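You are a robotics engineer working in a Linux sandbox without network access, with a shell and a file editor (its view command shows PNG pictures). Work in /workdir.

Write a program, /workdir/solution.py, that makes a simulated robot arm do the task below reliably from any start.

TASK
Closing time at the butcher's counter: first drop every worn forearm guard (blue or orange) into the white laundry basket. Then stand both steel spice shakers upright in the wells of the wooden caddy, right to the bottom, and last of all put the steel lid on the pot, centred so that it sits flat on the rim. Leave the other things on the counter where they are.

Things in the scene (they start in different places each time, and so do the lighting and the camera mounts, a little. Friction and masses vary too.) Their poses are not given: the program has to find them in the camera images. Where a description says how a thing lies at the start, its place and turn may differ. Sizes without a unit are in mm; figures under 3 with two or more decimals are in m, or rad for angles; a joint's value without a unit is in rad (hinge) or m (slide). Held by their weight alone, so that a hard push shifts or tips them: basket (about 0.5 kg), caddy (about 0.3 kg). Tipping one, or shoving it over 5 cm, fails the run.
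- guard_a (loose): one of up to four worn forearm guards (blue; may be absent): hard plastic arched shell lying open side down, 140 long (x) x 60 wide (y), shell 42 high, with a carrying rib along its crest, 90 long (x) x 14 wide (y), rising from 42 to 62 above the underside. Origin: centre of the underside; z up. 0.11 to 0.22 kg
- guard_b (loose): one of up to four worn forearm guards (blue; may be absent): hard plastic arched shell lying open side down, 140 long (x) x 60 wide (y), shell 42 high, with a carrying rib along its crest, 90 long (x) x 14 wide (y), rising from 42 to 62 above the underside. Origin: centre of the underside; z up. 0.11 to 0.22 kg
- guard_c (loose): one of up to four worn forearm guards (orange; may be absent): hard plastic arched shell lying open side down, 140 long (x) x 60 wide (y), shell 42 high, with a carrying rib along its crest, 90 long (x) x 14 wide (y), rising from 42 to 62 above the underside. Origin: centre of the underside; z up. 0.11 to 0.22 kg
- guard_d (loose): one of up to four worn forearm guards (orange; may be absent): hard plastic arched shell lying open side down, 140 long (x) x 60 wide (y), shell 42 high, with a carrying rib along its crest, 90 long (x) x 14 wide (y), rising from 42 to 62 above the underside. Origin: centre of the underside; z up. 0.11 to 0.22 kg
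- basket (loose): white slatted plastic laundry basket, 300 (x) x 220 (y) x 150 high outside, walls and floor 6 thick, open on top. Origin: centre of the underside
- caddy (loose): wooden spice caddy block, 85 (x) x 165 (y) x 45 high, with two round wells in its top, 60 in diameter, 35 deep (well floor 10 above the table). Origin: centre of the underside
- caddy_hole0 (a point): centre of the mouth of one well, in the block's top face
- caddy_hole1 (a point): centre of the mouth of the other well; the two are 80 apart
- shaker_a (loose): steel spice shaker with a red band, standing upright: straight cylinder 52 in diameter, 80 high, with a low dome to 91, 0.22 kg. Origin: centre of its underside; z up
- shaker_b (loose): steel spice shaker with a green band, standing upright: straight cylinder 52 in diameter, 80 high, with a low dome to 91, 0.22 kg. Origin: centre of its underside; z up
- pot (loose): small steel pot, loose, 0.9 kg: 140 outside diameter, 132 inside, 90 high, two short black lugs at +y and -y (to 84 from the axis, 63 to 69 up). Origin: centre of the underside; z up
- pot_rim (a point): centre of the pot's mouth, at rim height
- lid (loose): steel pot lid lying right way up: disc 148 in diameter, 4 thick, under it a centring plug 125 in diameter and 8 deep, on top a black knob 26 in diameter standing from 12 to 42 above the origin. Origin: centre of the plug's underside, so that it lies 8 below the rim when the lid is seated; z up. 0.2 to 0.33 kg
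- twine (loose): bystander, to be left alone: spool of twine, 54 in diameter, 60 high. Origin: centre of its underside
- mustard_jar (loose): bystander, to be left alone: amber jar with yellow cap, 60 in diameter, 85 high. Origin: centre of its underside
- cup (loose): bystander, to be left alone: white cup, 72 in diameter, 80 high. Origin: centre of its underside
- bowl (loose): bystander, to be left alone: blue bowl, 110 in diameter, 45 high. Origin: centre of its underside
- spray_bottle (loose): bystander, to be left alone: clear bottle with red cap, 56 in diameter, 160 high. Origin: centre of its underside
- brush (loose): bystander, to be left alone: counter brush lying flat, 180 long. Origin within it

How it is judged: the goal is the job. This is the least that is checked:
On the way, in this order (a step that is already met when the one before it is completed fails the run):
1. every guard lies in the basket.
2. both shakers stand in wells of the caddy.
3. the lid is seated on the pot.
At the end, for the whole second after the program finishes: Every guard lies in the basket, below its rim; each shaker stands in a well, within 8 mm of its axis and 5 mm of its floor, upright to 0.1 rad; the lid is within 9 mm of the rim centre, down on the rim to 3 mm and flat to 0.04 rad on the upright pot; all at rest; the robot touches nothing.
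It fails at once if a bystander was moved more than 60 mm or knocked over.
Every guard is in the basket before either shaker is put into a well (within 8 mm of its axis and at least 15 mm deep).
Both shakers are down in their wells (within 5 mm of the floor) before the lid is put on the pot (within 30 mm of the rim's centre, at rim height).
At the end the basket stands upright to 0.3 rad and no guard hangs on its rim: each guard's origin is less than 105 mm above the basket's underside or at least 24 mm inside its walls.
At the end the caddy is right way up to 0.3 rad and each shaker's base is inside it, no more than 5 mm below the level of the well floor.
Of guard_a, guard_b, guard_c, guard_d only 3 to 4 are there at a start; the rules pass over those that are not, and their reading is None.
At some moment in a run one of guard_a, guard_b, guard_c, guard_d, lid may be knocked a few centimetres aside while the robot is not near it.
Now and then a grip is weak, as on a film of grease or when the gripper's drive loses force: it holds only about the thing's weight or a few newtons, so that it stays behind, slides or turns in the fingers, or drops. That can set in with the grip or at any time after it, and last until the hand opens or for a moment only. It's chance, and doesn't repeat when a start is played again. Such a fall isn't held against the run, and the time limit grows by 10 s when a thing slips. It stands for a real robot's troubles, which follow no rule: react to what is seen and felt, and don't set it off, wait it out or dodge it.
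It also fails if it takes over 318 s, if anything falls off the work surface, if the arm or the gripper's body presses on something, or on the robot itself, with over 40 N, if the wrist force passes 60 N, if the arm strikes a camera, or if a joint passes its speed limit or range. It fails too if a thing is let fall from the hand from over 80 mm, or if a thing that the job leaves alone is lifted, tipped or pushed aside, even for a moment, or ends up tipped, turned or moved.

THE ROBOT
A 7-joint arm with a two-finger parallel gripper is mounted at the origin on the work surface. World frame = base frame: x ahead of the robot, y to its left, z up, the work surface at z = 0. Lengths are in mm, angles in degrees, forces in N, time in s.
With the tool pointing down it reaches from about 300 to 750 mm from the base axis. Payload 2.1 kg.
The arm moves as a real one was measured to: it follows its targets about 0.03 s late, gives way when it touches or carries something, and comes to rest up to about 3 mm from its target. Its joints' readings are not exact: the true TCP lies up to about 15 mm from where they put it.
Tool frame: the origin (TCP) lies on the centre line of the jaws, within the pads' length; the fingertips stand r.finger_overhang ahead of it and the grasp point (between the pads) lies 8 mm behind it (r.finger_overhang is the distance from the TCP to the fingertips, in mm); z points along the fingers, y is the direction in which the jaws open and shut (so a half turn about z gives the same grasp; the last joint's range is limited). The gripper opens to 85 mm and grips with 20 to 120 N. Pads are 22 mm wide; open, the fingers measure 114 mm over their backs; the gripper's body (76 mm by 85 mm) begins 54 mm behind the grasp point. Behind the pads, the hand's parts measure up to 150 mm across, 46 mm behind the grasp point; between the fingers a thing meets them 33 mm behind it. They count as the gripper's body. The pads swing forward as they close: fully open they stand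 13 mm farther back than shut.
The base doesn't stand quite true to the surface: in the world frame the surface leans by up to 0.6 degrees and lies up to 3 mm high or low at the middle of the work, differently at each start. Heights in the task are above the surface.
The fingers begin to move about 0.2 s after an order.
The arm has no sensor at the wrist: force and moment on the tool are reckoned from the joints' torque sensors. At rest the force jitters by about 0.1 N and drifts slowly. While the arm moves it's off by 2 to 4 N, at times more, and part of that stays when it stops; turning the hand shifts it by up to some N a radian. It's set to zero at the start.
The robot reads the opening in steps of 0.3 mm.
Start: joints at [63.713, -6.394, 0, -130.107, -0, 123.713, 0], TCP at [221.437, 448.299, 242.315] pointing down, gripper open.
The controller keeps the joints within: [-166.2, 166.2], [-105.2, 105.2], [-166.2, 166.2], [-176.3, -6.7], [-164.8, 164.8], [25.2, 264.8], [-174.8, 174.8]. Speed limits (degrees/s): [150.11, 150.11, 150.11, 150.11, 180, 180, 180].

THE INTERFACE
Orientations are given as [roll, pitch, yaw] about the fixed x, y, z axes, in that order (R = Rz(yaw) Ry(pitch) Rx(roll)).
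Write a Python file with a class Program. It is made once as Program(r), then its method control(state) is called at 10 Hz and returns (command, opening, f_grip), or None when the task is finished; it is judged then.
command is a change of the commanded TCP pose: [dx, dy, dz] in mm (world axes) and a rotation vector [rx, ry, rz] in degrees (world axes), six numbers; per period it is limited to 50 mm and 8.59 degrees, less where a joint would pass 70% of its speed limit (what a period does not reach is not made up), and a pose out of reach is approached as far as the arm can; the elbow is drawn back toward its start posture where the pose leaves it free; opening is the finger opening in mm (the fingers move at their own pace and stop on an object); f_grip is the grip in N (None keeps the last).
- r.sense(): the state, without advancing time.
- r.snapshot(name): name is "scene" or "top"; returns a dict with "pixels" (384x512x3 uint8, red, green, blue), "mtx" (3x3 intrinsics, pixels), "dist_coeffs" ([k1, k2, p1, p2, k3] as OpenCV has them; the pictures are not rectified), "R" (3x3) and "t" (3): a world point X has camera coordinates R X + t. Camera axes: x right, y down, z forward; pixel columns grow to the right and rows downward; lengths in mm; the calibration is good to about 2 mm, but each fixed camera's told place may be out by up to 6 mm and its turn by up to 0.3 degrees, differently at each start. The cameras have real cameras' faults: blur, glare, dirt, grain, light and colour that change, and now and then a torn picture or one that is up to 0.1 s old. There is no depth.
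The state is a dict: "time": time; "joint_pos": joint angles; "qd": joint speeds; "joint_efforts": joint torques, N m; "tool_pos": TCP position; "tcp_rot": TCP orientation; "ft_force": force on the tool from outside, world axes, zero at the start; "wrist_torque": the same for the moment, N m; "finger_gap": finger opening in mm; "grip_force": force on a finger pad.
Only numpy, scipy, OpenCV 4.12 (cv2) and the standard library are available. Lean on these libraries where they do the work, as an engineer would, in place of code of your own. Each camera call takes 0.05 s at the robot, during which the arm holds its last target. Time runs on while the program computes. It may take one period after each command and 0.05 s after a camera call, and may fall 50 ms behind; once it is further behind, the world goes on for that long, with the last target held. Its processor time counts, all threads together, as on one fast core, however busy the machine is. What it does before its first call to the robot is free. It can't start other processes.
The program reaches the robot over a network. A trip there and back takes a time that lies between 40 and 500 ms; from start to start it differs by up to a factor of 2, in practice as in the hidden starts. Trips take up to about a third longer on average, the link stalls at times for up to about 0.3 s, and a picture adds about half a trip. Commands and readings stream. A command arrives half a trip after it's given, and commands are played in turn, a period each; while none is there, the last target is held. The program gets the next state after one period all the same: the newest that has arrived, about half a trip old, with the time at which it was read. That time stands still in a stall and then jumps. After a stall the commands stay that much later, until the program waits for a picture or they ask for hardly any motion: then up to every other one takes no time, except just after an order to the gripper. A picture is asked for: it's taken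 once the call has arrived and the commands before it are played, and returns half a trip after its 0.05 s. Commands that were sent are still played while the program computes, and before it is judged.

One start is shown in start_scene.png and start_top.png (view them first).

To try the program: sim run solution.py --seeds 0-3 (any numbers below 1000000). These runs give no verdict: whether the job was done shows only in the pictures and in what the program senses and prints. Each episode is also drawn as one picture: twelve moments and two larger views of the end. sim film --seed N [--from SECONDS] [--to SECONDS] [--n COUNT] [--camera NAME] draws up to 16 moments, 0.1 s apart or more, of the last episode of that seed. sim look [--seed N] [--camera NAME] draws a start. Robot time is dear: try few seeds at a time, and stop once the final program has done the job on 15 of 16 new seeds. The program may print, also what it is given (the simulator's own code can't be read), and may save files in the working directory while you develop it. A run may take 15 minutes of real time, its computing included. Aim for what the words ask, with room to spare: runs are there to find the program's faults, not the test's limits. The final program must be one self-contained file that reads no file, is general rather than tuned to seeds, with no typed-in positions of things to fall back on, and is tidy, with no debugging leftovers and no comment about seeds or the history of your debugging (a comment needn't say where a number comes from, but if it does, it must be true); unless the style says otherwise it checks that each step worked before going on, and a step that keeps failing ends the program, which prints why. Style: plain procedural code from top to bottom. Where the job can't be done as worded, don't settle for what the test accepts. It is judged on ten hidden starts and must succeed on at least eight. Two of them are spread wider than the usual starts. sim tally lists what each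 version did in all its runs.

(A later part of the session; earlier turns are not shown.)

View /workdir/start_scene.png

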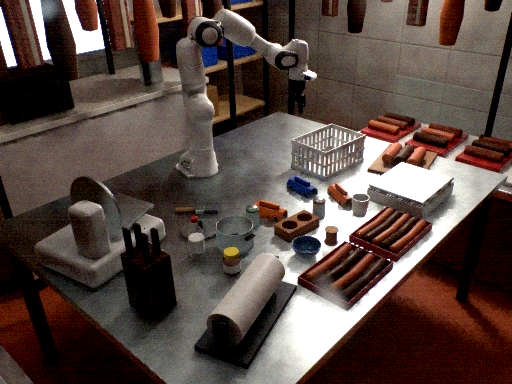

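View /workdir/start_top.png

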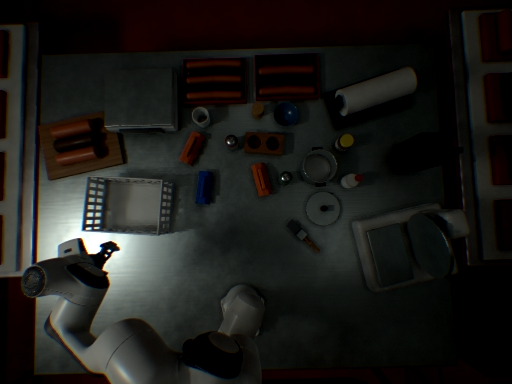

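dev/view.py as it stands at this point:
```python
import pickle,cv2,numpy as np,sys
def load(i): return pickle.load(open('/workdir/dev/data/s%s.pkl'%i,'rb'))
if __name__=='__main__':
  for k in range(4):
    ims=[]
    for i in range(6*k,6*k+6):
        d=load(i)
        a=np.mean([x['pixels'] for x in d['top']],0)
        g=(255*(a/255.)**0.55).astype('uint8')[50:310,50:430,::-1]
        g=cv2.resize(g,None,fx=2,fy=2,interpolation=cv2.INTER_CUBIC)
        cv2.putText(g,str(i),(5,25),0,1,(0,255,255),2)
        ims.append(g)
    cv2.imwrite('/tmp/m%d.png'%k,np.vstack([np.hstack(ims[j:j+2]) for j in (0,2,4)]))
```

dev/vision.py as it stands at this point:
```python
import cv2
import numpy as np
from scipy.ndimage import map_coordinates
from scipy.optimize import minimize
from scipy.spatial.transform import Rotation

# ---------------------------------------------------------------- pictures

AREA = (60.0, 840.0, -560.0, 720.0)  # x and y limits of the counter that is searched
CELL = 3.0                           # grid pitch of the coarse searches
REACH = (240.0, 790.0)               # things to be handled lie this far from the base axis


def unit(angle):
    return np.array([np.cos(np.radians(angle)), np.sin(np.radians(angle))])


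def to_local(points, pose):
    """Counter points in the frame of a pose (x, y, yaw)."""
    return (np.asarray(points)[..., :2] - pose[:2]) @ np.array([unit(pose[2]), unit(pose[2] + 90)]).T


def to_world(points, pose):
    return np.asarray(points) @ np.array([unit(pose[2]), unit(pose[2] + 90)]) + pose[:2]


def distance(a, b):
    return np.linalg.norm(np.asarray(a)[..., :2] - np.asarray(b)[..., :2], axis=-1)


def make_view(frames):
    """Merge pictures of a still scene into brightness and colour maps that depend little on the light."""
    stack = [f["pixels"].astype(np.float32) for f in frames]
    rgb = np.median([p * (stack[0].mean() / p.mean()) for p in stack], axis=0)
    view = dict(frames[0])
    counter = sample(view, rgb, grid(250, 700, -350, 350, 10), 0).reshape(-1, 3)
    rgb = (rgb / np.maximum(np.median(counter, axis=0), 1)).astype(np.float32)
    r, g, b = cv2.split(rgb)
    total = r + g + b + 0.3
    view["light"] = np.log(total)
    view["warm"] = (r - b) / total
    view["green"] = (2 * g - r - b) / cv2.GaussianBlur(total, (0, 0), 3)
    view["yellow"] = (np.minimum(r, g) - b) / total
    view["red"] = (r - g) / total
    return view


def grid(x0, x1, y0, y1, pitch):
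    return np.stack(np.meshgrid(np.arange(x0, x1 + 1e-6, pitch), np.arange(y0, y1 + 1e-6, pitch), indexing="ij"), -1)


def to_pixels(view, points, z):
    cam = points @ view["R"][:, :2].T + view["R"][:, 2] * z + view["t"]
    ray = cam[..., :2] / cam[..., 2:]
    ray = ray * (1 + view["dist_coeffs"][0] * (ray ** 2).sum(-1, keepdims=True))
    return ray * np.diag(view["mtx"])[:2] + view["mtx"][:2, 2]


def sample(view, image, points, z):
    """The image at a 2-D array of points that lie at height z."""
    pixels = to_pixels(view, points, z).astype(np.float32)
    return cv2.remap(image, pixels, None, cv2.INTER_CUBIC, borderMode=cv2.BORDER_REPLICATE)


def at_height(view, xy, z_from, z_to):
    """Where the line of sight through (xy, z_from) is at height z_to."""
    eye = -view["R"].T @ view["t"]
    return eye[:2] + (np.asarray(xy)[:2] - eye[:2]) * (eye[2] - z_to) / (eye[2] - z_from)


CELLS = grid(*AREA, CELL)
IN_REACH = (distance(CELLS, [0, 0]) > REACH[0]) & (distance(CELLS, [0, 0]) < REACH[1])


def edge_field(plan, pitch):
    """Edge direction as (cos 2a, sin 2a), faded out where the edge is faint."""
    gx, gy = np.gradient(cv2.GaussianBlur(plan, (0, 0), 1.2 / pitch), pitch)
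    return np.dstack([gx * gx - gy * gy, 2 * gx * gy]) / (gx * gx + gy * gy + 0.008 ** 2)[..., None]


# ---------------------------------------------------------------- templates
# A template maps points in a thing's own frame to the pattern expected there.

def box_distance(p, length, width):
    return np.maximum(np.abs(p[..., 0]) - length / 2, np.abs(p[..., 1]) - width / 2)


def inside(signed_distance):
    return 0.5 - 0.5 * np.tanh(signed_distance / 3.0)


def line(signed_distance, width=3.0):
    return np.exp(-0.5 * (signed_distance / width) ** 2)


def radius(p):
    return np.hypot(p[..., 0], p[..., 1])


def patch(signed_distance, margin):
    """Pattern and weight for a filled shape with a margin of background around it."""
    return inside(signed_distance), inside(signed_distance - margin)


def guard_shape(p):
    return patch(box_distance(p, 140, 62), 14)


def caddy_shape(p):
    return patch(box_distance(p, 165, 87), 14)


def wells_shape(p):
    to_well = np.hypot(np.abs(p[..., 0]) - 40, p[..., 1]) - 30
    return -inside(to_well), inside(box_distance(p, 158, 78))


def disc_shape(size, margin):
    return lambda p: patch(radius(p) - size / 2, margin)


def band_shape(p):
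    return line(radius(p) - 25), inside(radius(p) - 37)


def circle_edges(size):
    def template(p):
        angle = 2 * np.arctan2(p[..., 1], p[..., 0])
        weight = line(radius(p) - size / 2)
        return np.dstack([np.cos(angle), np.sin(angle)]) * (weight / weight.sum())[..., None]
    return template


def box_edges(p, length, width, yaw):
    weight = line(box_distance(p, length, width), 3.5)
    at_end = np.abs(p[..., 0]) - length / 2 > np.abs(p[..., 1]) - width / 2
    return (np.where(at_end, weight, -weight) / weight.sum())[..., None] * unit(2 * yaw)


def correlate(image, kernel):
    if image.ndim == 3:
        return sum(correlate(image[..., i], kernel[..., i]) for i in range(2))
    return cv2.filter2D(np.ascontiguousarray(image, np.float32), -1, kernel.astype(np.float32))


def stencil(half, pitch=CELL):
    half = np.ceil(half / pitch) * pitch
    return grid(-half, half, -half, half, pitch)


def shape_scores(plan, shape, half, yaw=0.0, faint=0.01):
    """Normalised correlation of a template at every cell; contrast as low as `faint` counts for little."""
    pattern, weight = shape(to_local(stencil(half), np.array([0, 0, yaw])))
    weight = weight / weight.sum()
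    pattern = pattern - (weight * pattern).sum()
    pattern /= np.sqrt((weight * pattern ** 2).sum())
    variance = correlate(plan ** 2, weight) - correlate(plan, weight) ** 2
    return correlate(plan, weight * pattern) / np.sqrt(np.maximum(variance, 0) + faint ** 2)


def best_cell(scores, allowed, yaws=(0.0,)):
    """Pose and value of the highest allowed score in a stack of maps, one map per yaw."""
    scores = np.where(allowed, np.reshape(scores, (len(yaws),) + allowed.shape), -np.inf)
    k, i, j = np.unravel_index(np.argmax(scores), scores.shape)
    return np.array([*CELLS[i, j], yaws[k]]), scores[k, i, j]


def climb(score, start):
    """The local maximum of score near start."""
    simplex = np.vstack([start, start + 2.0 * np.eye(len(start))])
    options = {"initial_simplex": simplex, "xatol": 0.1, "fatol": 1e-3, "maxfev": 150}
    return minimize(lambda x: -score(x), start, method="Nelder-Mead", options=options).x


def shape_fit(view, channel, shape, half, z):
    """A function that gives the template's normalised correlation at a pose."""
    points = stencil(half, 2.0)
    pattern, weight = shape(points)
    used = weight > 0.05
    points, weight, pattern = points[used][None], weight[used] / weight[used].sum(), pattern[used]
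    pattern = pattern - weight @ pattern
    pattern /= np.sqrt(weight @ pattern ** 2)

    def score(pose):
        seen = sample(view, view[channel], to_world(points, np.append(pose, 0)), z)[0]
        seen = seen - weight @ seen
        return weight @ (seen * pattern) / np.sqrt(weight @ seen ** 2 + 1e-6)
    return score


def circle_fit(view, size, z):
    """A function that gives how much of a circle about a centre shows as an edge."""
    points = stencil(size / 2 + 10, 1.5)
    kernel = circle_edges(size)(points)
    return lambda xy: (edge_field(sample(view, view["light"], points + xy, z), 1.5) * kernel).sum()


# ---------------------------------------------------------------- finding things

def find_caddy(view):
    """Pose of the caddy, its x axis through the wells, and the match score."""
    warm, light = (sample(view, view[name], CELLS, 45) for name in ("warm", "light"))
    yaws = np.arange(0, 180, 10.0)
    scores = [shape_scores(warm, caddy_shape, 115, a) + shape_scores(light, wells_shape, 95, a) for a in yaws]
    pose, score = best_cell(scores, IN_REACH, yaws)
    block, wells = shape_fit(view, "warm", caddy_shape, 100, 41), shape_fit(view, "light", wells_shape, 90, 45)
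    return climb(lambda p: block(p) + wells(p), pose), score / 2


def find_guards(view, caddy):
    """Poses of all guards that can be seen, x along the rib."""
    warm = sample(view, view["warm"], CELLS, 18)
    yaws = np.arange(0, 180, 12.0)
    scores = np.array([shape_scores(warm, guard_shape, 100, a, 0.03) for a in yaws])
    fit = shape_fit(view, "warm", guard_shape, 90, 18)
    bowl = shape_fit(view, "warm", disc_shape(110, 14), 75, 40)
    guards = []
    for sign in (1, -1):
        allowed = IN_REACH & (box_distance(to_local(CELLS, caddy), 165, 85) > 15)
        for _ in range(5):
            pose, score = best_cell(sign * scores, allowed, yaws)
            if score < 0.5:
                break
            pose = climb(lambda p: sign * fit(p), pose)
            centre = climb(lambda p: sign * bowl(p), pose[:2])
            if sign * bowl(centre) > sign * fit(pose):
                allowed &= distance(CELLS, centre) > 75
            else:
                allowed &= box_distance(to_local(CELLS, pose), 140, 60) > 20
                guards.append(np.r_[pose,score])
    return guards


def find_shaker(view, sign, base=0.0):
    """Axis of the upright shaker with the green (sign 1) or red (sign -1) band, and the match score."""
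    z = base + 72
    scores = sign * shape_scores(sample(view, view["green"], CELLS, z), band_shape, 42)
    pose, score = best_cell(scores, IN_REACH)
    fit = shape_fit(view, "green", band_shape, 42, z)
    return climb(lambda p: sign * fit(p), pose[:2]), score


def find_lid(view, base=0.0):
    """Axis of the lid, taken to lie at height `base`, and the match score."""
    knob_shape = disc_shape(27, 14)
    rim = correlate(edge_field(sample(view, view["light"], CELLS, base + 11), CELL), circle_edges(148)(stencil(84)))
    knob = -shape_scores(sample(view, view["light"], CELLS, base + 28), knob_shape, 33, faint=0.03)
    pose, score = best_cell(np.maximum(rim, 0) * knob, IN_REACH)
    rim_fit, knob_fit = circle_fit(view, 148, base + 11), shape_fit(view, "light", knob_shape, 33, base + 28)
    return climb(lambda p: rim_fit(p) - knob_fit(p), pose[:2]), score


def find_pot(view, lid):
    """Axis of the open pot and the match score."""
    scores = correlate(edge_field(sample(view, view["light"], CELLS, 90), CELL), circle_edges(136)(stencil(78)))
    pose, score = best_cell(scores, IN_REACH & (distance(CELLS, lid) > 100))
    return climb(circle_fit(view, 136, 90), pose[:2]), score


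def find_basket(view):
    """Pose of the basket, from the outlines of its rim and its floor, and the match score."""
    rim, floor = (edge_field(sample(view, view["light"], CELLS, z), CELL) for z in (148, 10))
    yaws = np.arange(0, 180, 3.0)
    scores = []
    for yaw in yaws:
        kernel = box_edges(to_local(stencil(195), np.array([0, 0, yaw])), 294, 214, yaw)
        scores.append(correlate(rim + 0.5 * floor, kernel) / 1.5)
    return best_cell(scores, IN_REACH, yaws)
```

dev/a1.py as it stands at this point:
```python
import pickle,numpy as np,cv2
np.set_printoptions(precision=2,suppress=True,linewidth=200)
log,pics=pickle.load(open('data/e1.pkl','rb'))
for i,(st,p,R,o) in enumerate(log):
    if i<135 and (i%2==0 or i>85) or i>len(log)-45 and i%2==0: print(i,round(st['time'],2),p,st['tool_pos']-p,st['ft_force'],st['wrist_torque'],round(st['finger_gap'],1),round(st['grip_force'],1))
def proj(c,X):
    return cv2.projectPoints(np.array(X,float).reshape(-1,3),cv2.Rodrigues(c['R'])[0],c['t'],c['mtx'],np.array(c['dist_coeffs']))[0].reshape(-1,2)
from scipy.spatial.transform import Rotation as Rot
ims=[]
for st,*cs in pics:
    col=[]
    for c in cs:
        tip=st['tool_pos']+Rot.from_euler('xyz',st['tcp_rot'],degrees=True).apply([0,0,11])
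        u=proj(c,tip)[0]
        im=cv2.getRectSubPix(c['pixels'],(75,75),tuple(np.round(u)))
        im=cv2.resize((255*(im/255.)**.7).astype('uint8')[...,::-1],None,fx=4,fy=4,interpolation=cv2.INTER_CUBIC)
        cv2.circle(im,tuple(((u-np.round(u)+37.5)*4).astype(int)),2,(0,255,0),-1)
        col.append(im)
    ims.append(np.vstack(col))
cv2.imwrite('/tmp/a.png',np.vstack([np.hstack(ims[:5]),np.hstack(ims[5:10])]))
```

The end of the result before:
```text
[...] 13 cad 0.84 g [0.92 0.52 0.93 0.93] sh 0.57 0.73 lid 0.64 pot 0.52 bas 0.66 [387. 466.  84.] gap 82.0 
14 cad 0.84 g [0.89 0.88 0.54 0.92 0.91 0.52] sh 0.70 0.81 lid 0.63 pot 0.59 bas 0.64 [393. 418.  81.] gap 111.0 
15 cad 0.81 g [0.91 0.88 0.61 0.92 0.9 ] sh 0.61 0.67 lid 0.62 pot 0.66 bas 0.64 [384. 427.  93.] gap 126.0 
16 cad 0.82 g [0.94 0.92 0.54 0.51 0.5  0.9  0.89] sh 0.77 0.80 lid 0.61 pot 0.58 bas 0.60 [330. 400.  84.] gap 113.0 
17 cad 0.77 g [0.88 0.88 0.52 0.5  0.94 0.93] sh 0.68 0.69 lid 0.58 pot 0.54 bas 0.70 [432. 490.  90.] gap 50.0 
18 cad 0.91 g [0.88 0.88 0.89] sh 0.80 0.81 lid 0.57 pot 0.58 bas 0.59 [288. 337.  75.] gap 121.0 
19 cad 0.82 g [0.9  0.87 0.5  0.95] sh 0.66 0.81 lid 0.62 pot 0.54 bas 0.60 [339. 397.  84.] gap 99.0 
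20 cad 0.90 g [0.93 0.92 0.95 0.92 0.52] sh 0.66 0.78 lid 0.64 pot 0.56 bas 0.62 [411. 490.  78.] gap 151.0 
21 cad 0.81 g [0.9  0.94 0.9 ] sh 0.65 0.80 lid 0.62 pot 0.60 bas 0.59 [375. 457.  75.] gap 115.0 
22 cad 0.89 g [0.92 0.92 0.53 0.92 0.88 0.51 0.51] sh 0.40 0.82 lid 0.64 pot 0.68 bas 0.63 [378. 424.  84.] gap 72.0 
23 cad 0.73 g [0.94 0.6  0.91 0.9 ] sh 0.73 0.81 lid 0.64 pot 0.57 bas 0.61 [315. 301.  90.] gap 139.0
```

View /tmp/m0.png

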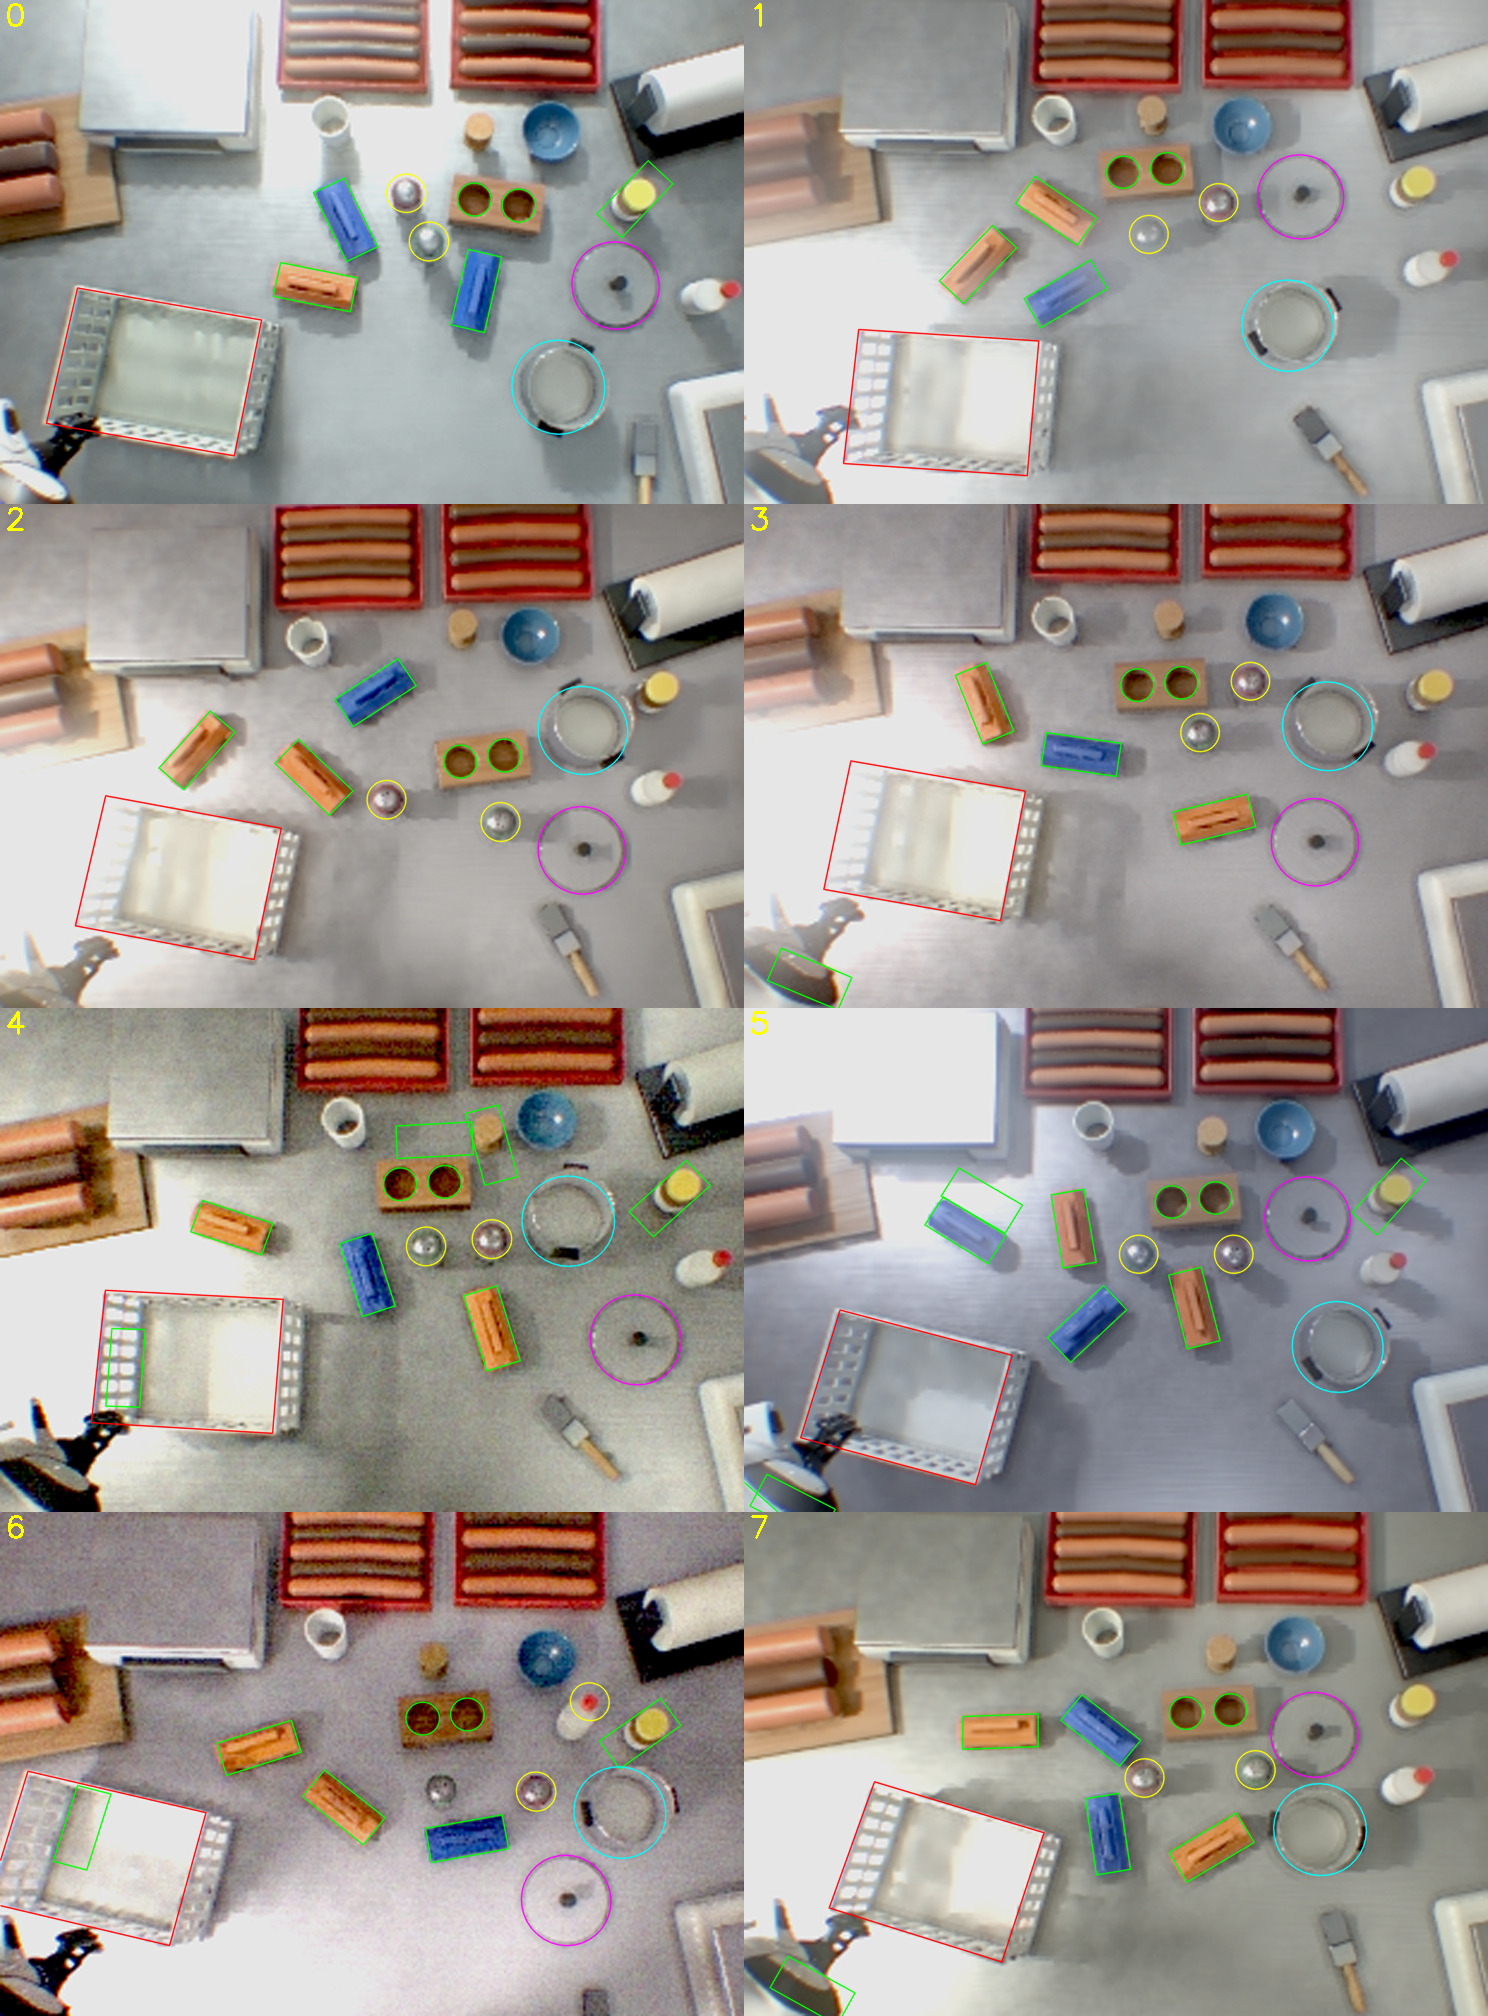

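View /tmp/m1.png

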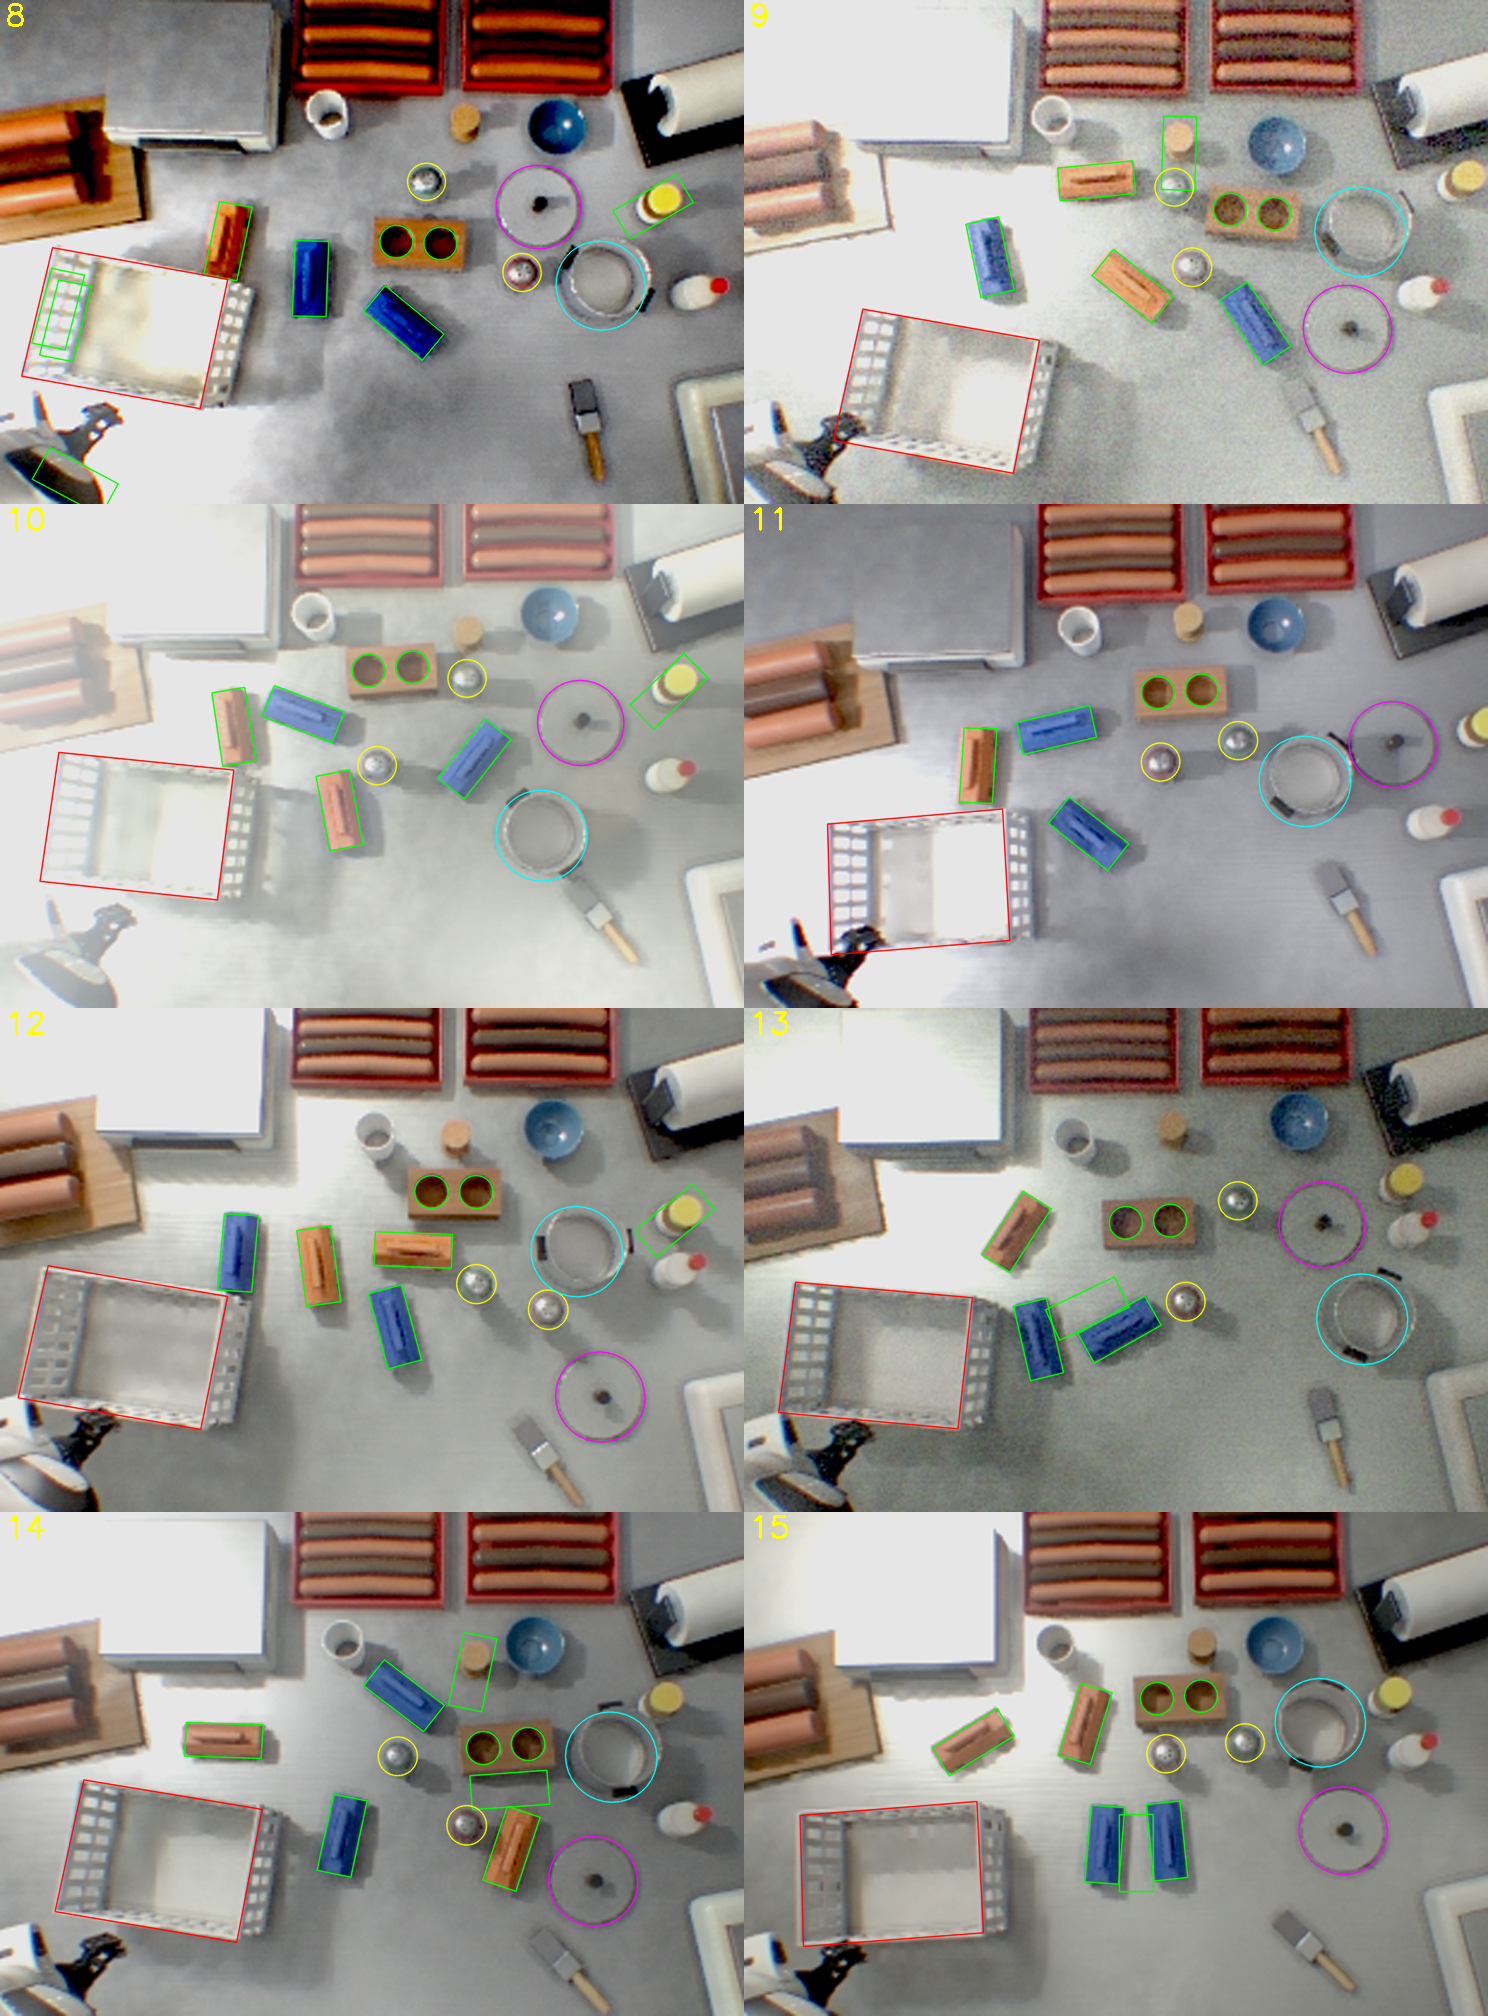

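```bash
cd /workdir/dev; python3 - <<'E'
s=open('vision.py').read()
a=s.index('def find_pot'); b=s.index('def find_basket')
s=s[:a]+'''def find_pot(view):
    """Axis of the open pot, from its rim, its floor and its lugs, and the match score."""
    rim, floor = (correlate(edge_field(sample(view, view["light"], CELLS, z), CELL), circle_edges(size)(stencil(78)))
                  for size, z in ((136, 90), (130, 4)))
    light = sample(view, view["light"], CELLS, 68)
    yaws = np.arange(0, 180, 10.0)
    lugs = np.array([-shape_scores(light, lugs_shape, 100, a, 0.05) for a in yaws])
    pose, score = best_cell(rim + floor + lugs, IN_REACH, yaws)
    rim_fit, floor_fit = circle_fit(view, 136, 90), circle_fit(view, 130, 4)
    lugs_fit = shape_fit(view, "light", lugs_shape, 100, 68)
    global DBG
    DBG=[climb(rim_fit,pose[:2]),climb(floor_fit,pose[:2]),climb(lambda p:-lugs_fit(p),pose)[:2]]
    return climb(lambda p: rim_fit(p[:2]) + floor_fit(p[:2]) - lugs_fit(p), pose), score / 3


'''+s[b:]
s=s.replace('''def band_shape''','''def lugs_shape(p):
    return patch(box_distance(np.abs(p) - [77, 0], 14, 40), 9)


def band_shape''')
s=s.replace("if score < 0.5:","if score < 0.66:")
open('vision.py','w').write(s)
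E
cat > t2.py <<'E'
from vision import *
import vision
from view import load
np.set_printoptions(precision=2,suppress=True,linewidth=200)
ims=[];S=[];E=[];sm=[]
for i in range(24):
    v=make_view(load(i)['top'][:3]); p,s=find_pot(v); E.append(np.array(vision.DBG)-p[:2]); print(i,round(s,2),p,E[-1].ravel())
    a=sample(v,v['light'],stencil(100,.8)+p[:2],90); a=np.clip((a-np.median(a))*160+140,0,255).astype('uint8')
    a=cv2.cvtColor(a,8)
    for t in range(0,360,20): cv2.circle(a,tuple(np.round(125+85*unit(t)).astype(int)),1,(0,0,255),-1)
    ims.append(a)
    for sg in (1,-1):
        q,s=find_shaker(v,sg); g=stencil(50,.8)+q
        a=sample(v,v['light'],g,72); b=sample(v,v['green'],g,72)*sg
        sm.append(np.vstack([np.clip((a-np.median(a))*160+140,0,255),np.clip((b-np.median(b))*1200+100,0,255)]).astype('uint8')[:,:125])
print(np.mean(E,0),np.std(E,0))
cv2.imwrite('/tmp/a.png',np.vstack([np.hstack(ims[j:j+6]) for j in range(0,24,6)]))
cv2.imwrite('/tmp/b.png',np.vstack([np.hstack(sm[j:j+12]) for j in range(0,48,12)]))
E
python3 t2.py
```

View /tmp/a.png

View /tmp/b.png

```text
0 0.62 [ 324.62 -275.07  159.48] [ 0.46  2.38 -1.17  5.01 -0.82 -2.64]
1 0.59 [ 432.64 -247.52  120.78] [-2.97 -1.08  0.14 -5.06  0.09  0.38]
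2 0.61 [ 620.84 -333.5    26.85] [-1.76 -1.23  2.02  1.91  0.88 -0.36]
3 0.6 [ 599.99 -321.01   43.15] [-0.08  2.84 -4.52  6.13  0.98 -0.94]
4 0.46 [ 629.41 -252.33  173.41] [-2.72 -0.87  7.59  2.83  0.58 -0.17]
5 0.52 [ 395.53 -348.16  125.24] [-1.48  3.21  1.3  -5.1   0.25  0.21]
6 0.5 [ 497.08 -391.01   99.44] [ 2.07  4.9   3.05 -8.14 -0.4  -1.02]
7 0.62 [ 443.69 -266.56   81.93] [-0.07  0.95  3.87 -1.75 -1.39  0.16]
8 0.63 [ 511.97 -348.67   61.61] [ 0.94  0.01  5.15 -5.35 -1.64  1.51]
9 0.46 [ 436.95 -316.27   32.58] [-0.08  0.96  5.49 -7.24  0.83 -1.63]
10 0.64 [ 392.07 -218.42   37.04] [-0.28  0.23  1.39 -3.04 -1.22  2.35]
11 0.58 [ 515.45 -248.86  136.98] [-4.2   2.02  4.3  -0.27 -0.92 -0.85]
12 0.55 [ 567.15 -290.23   95.07] [-6.32  3.39  1.21 -4.24  0.56  0.46]
13 0.57 [ 444.48 -368.48  155.46] [-2.32  0.01  1.49 -6.73  0.5   0.89]
14 0.63 [ 594.96 -337.97    8.82] [-2.48 -2.5   3.65  0.33  0.3  -0.13]
15 0.59 [ 628.86 -291.64  156.22] [-2.03 -0.81  7.44 -4.31  0.4   0.38]
16 0.57 [ 393.65 -351.51   75.18] [ 2.88  1.98  2.02 -7.16 -0.8  -0.36]
17 0.52 [ 578.93 -312.57  120.52] [-1.72  1.34  8.55 -6.3   1.5  -0.03]
18 0.51 [ 551.48 -359.57  157.07] [-1.76  0.28 -9.79  1.2  -1.76 -5.96]
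19 0.5 [ 572.05 -345.23  115.65] [-0.06  7.21 -3.17  5.48  0.49 -0.4 ]
20 0.63 [ 371.68 -344.22  148.38] [-1.38 -1.39 -1.56 -6.28 -0.23  1.17]
21 0.65 [ 532.59 -251.8    19.16] [-1.65 -1.38  2.86 -0.1  -0.25  1.14]
22 0.53 [ 522.52 -356.63  136.03] [-2.36  2.53 -8.74  3.12  3.68  4.06]
23 0.61 [ 557.1  -404.84    4.24] [-1.33 -2.84 -0.03  0.2   0.33  0.18]
[[-1.28  0.92]
 [ 1.36 -1.87]
 [ 0.08 -0.07]] [[1.91 2.34]
 [4.5  4.36]
 [1.14 1.79]]
```

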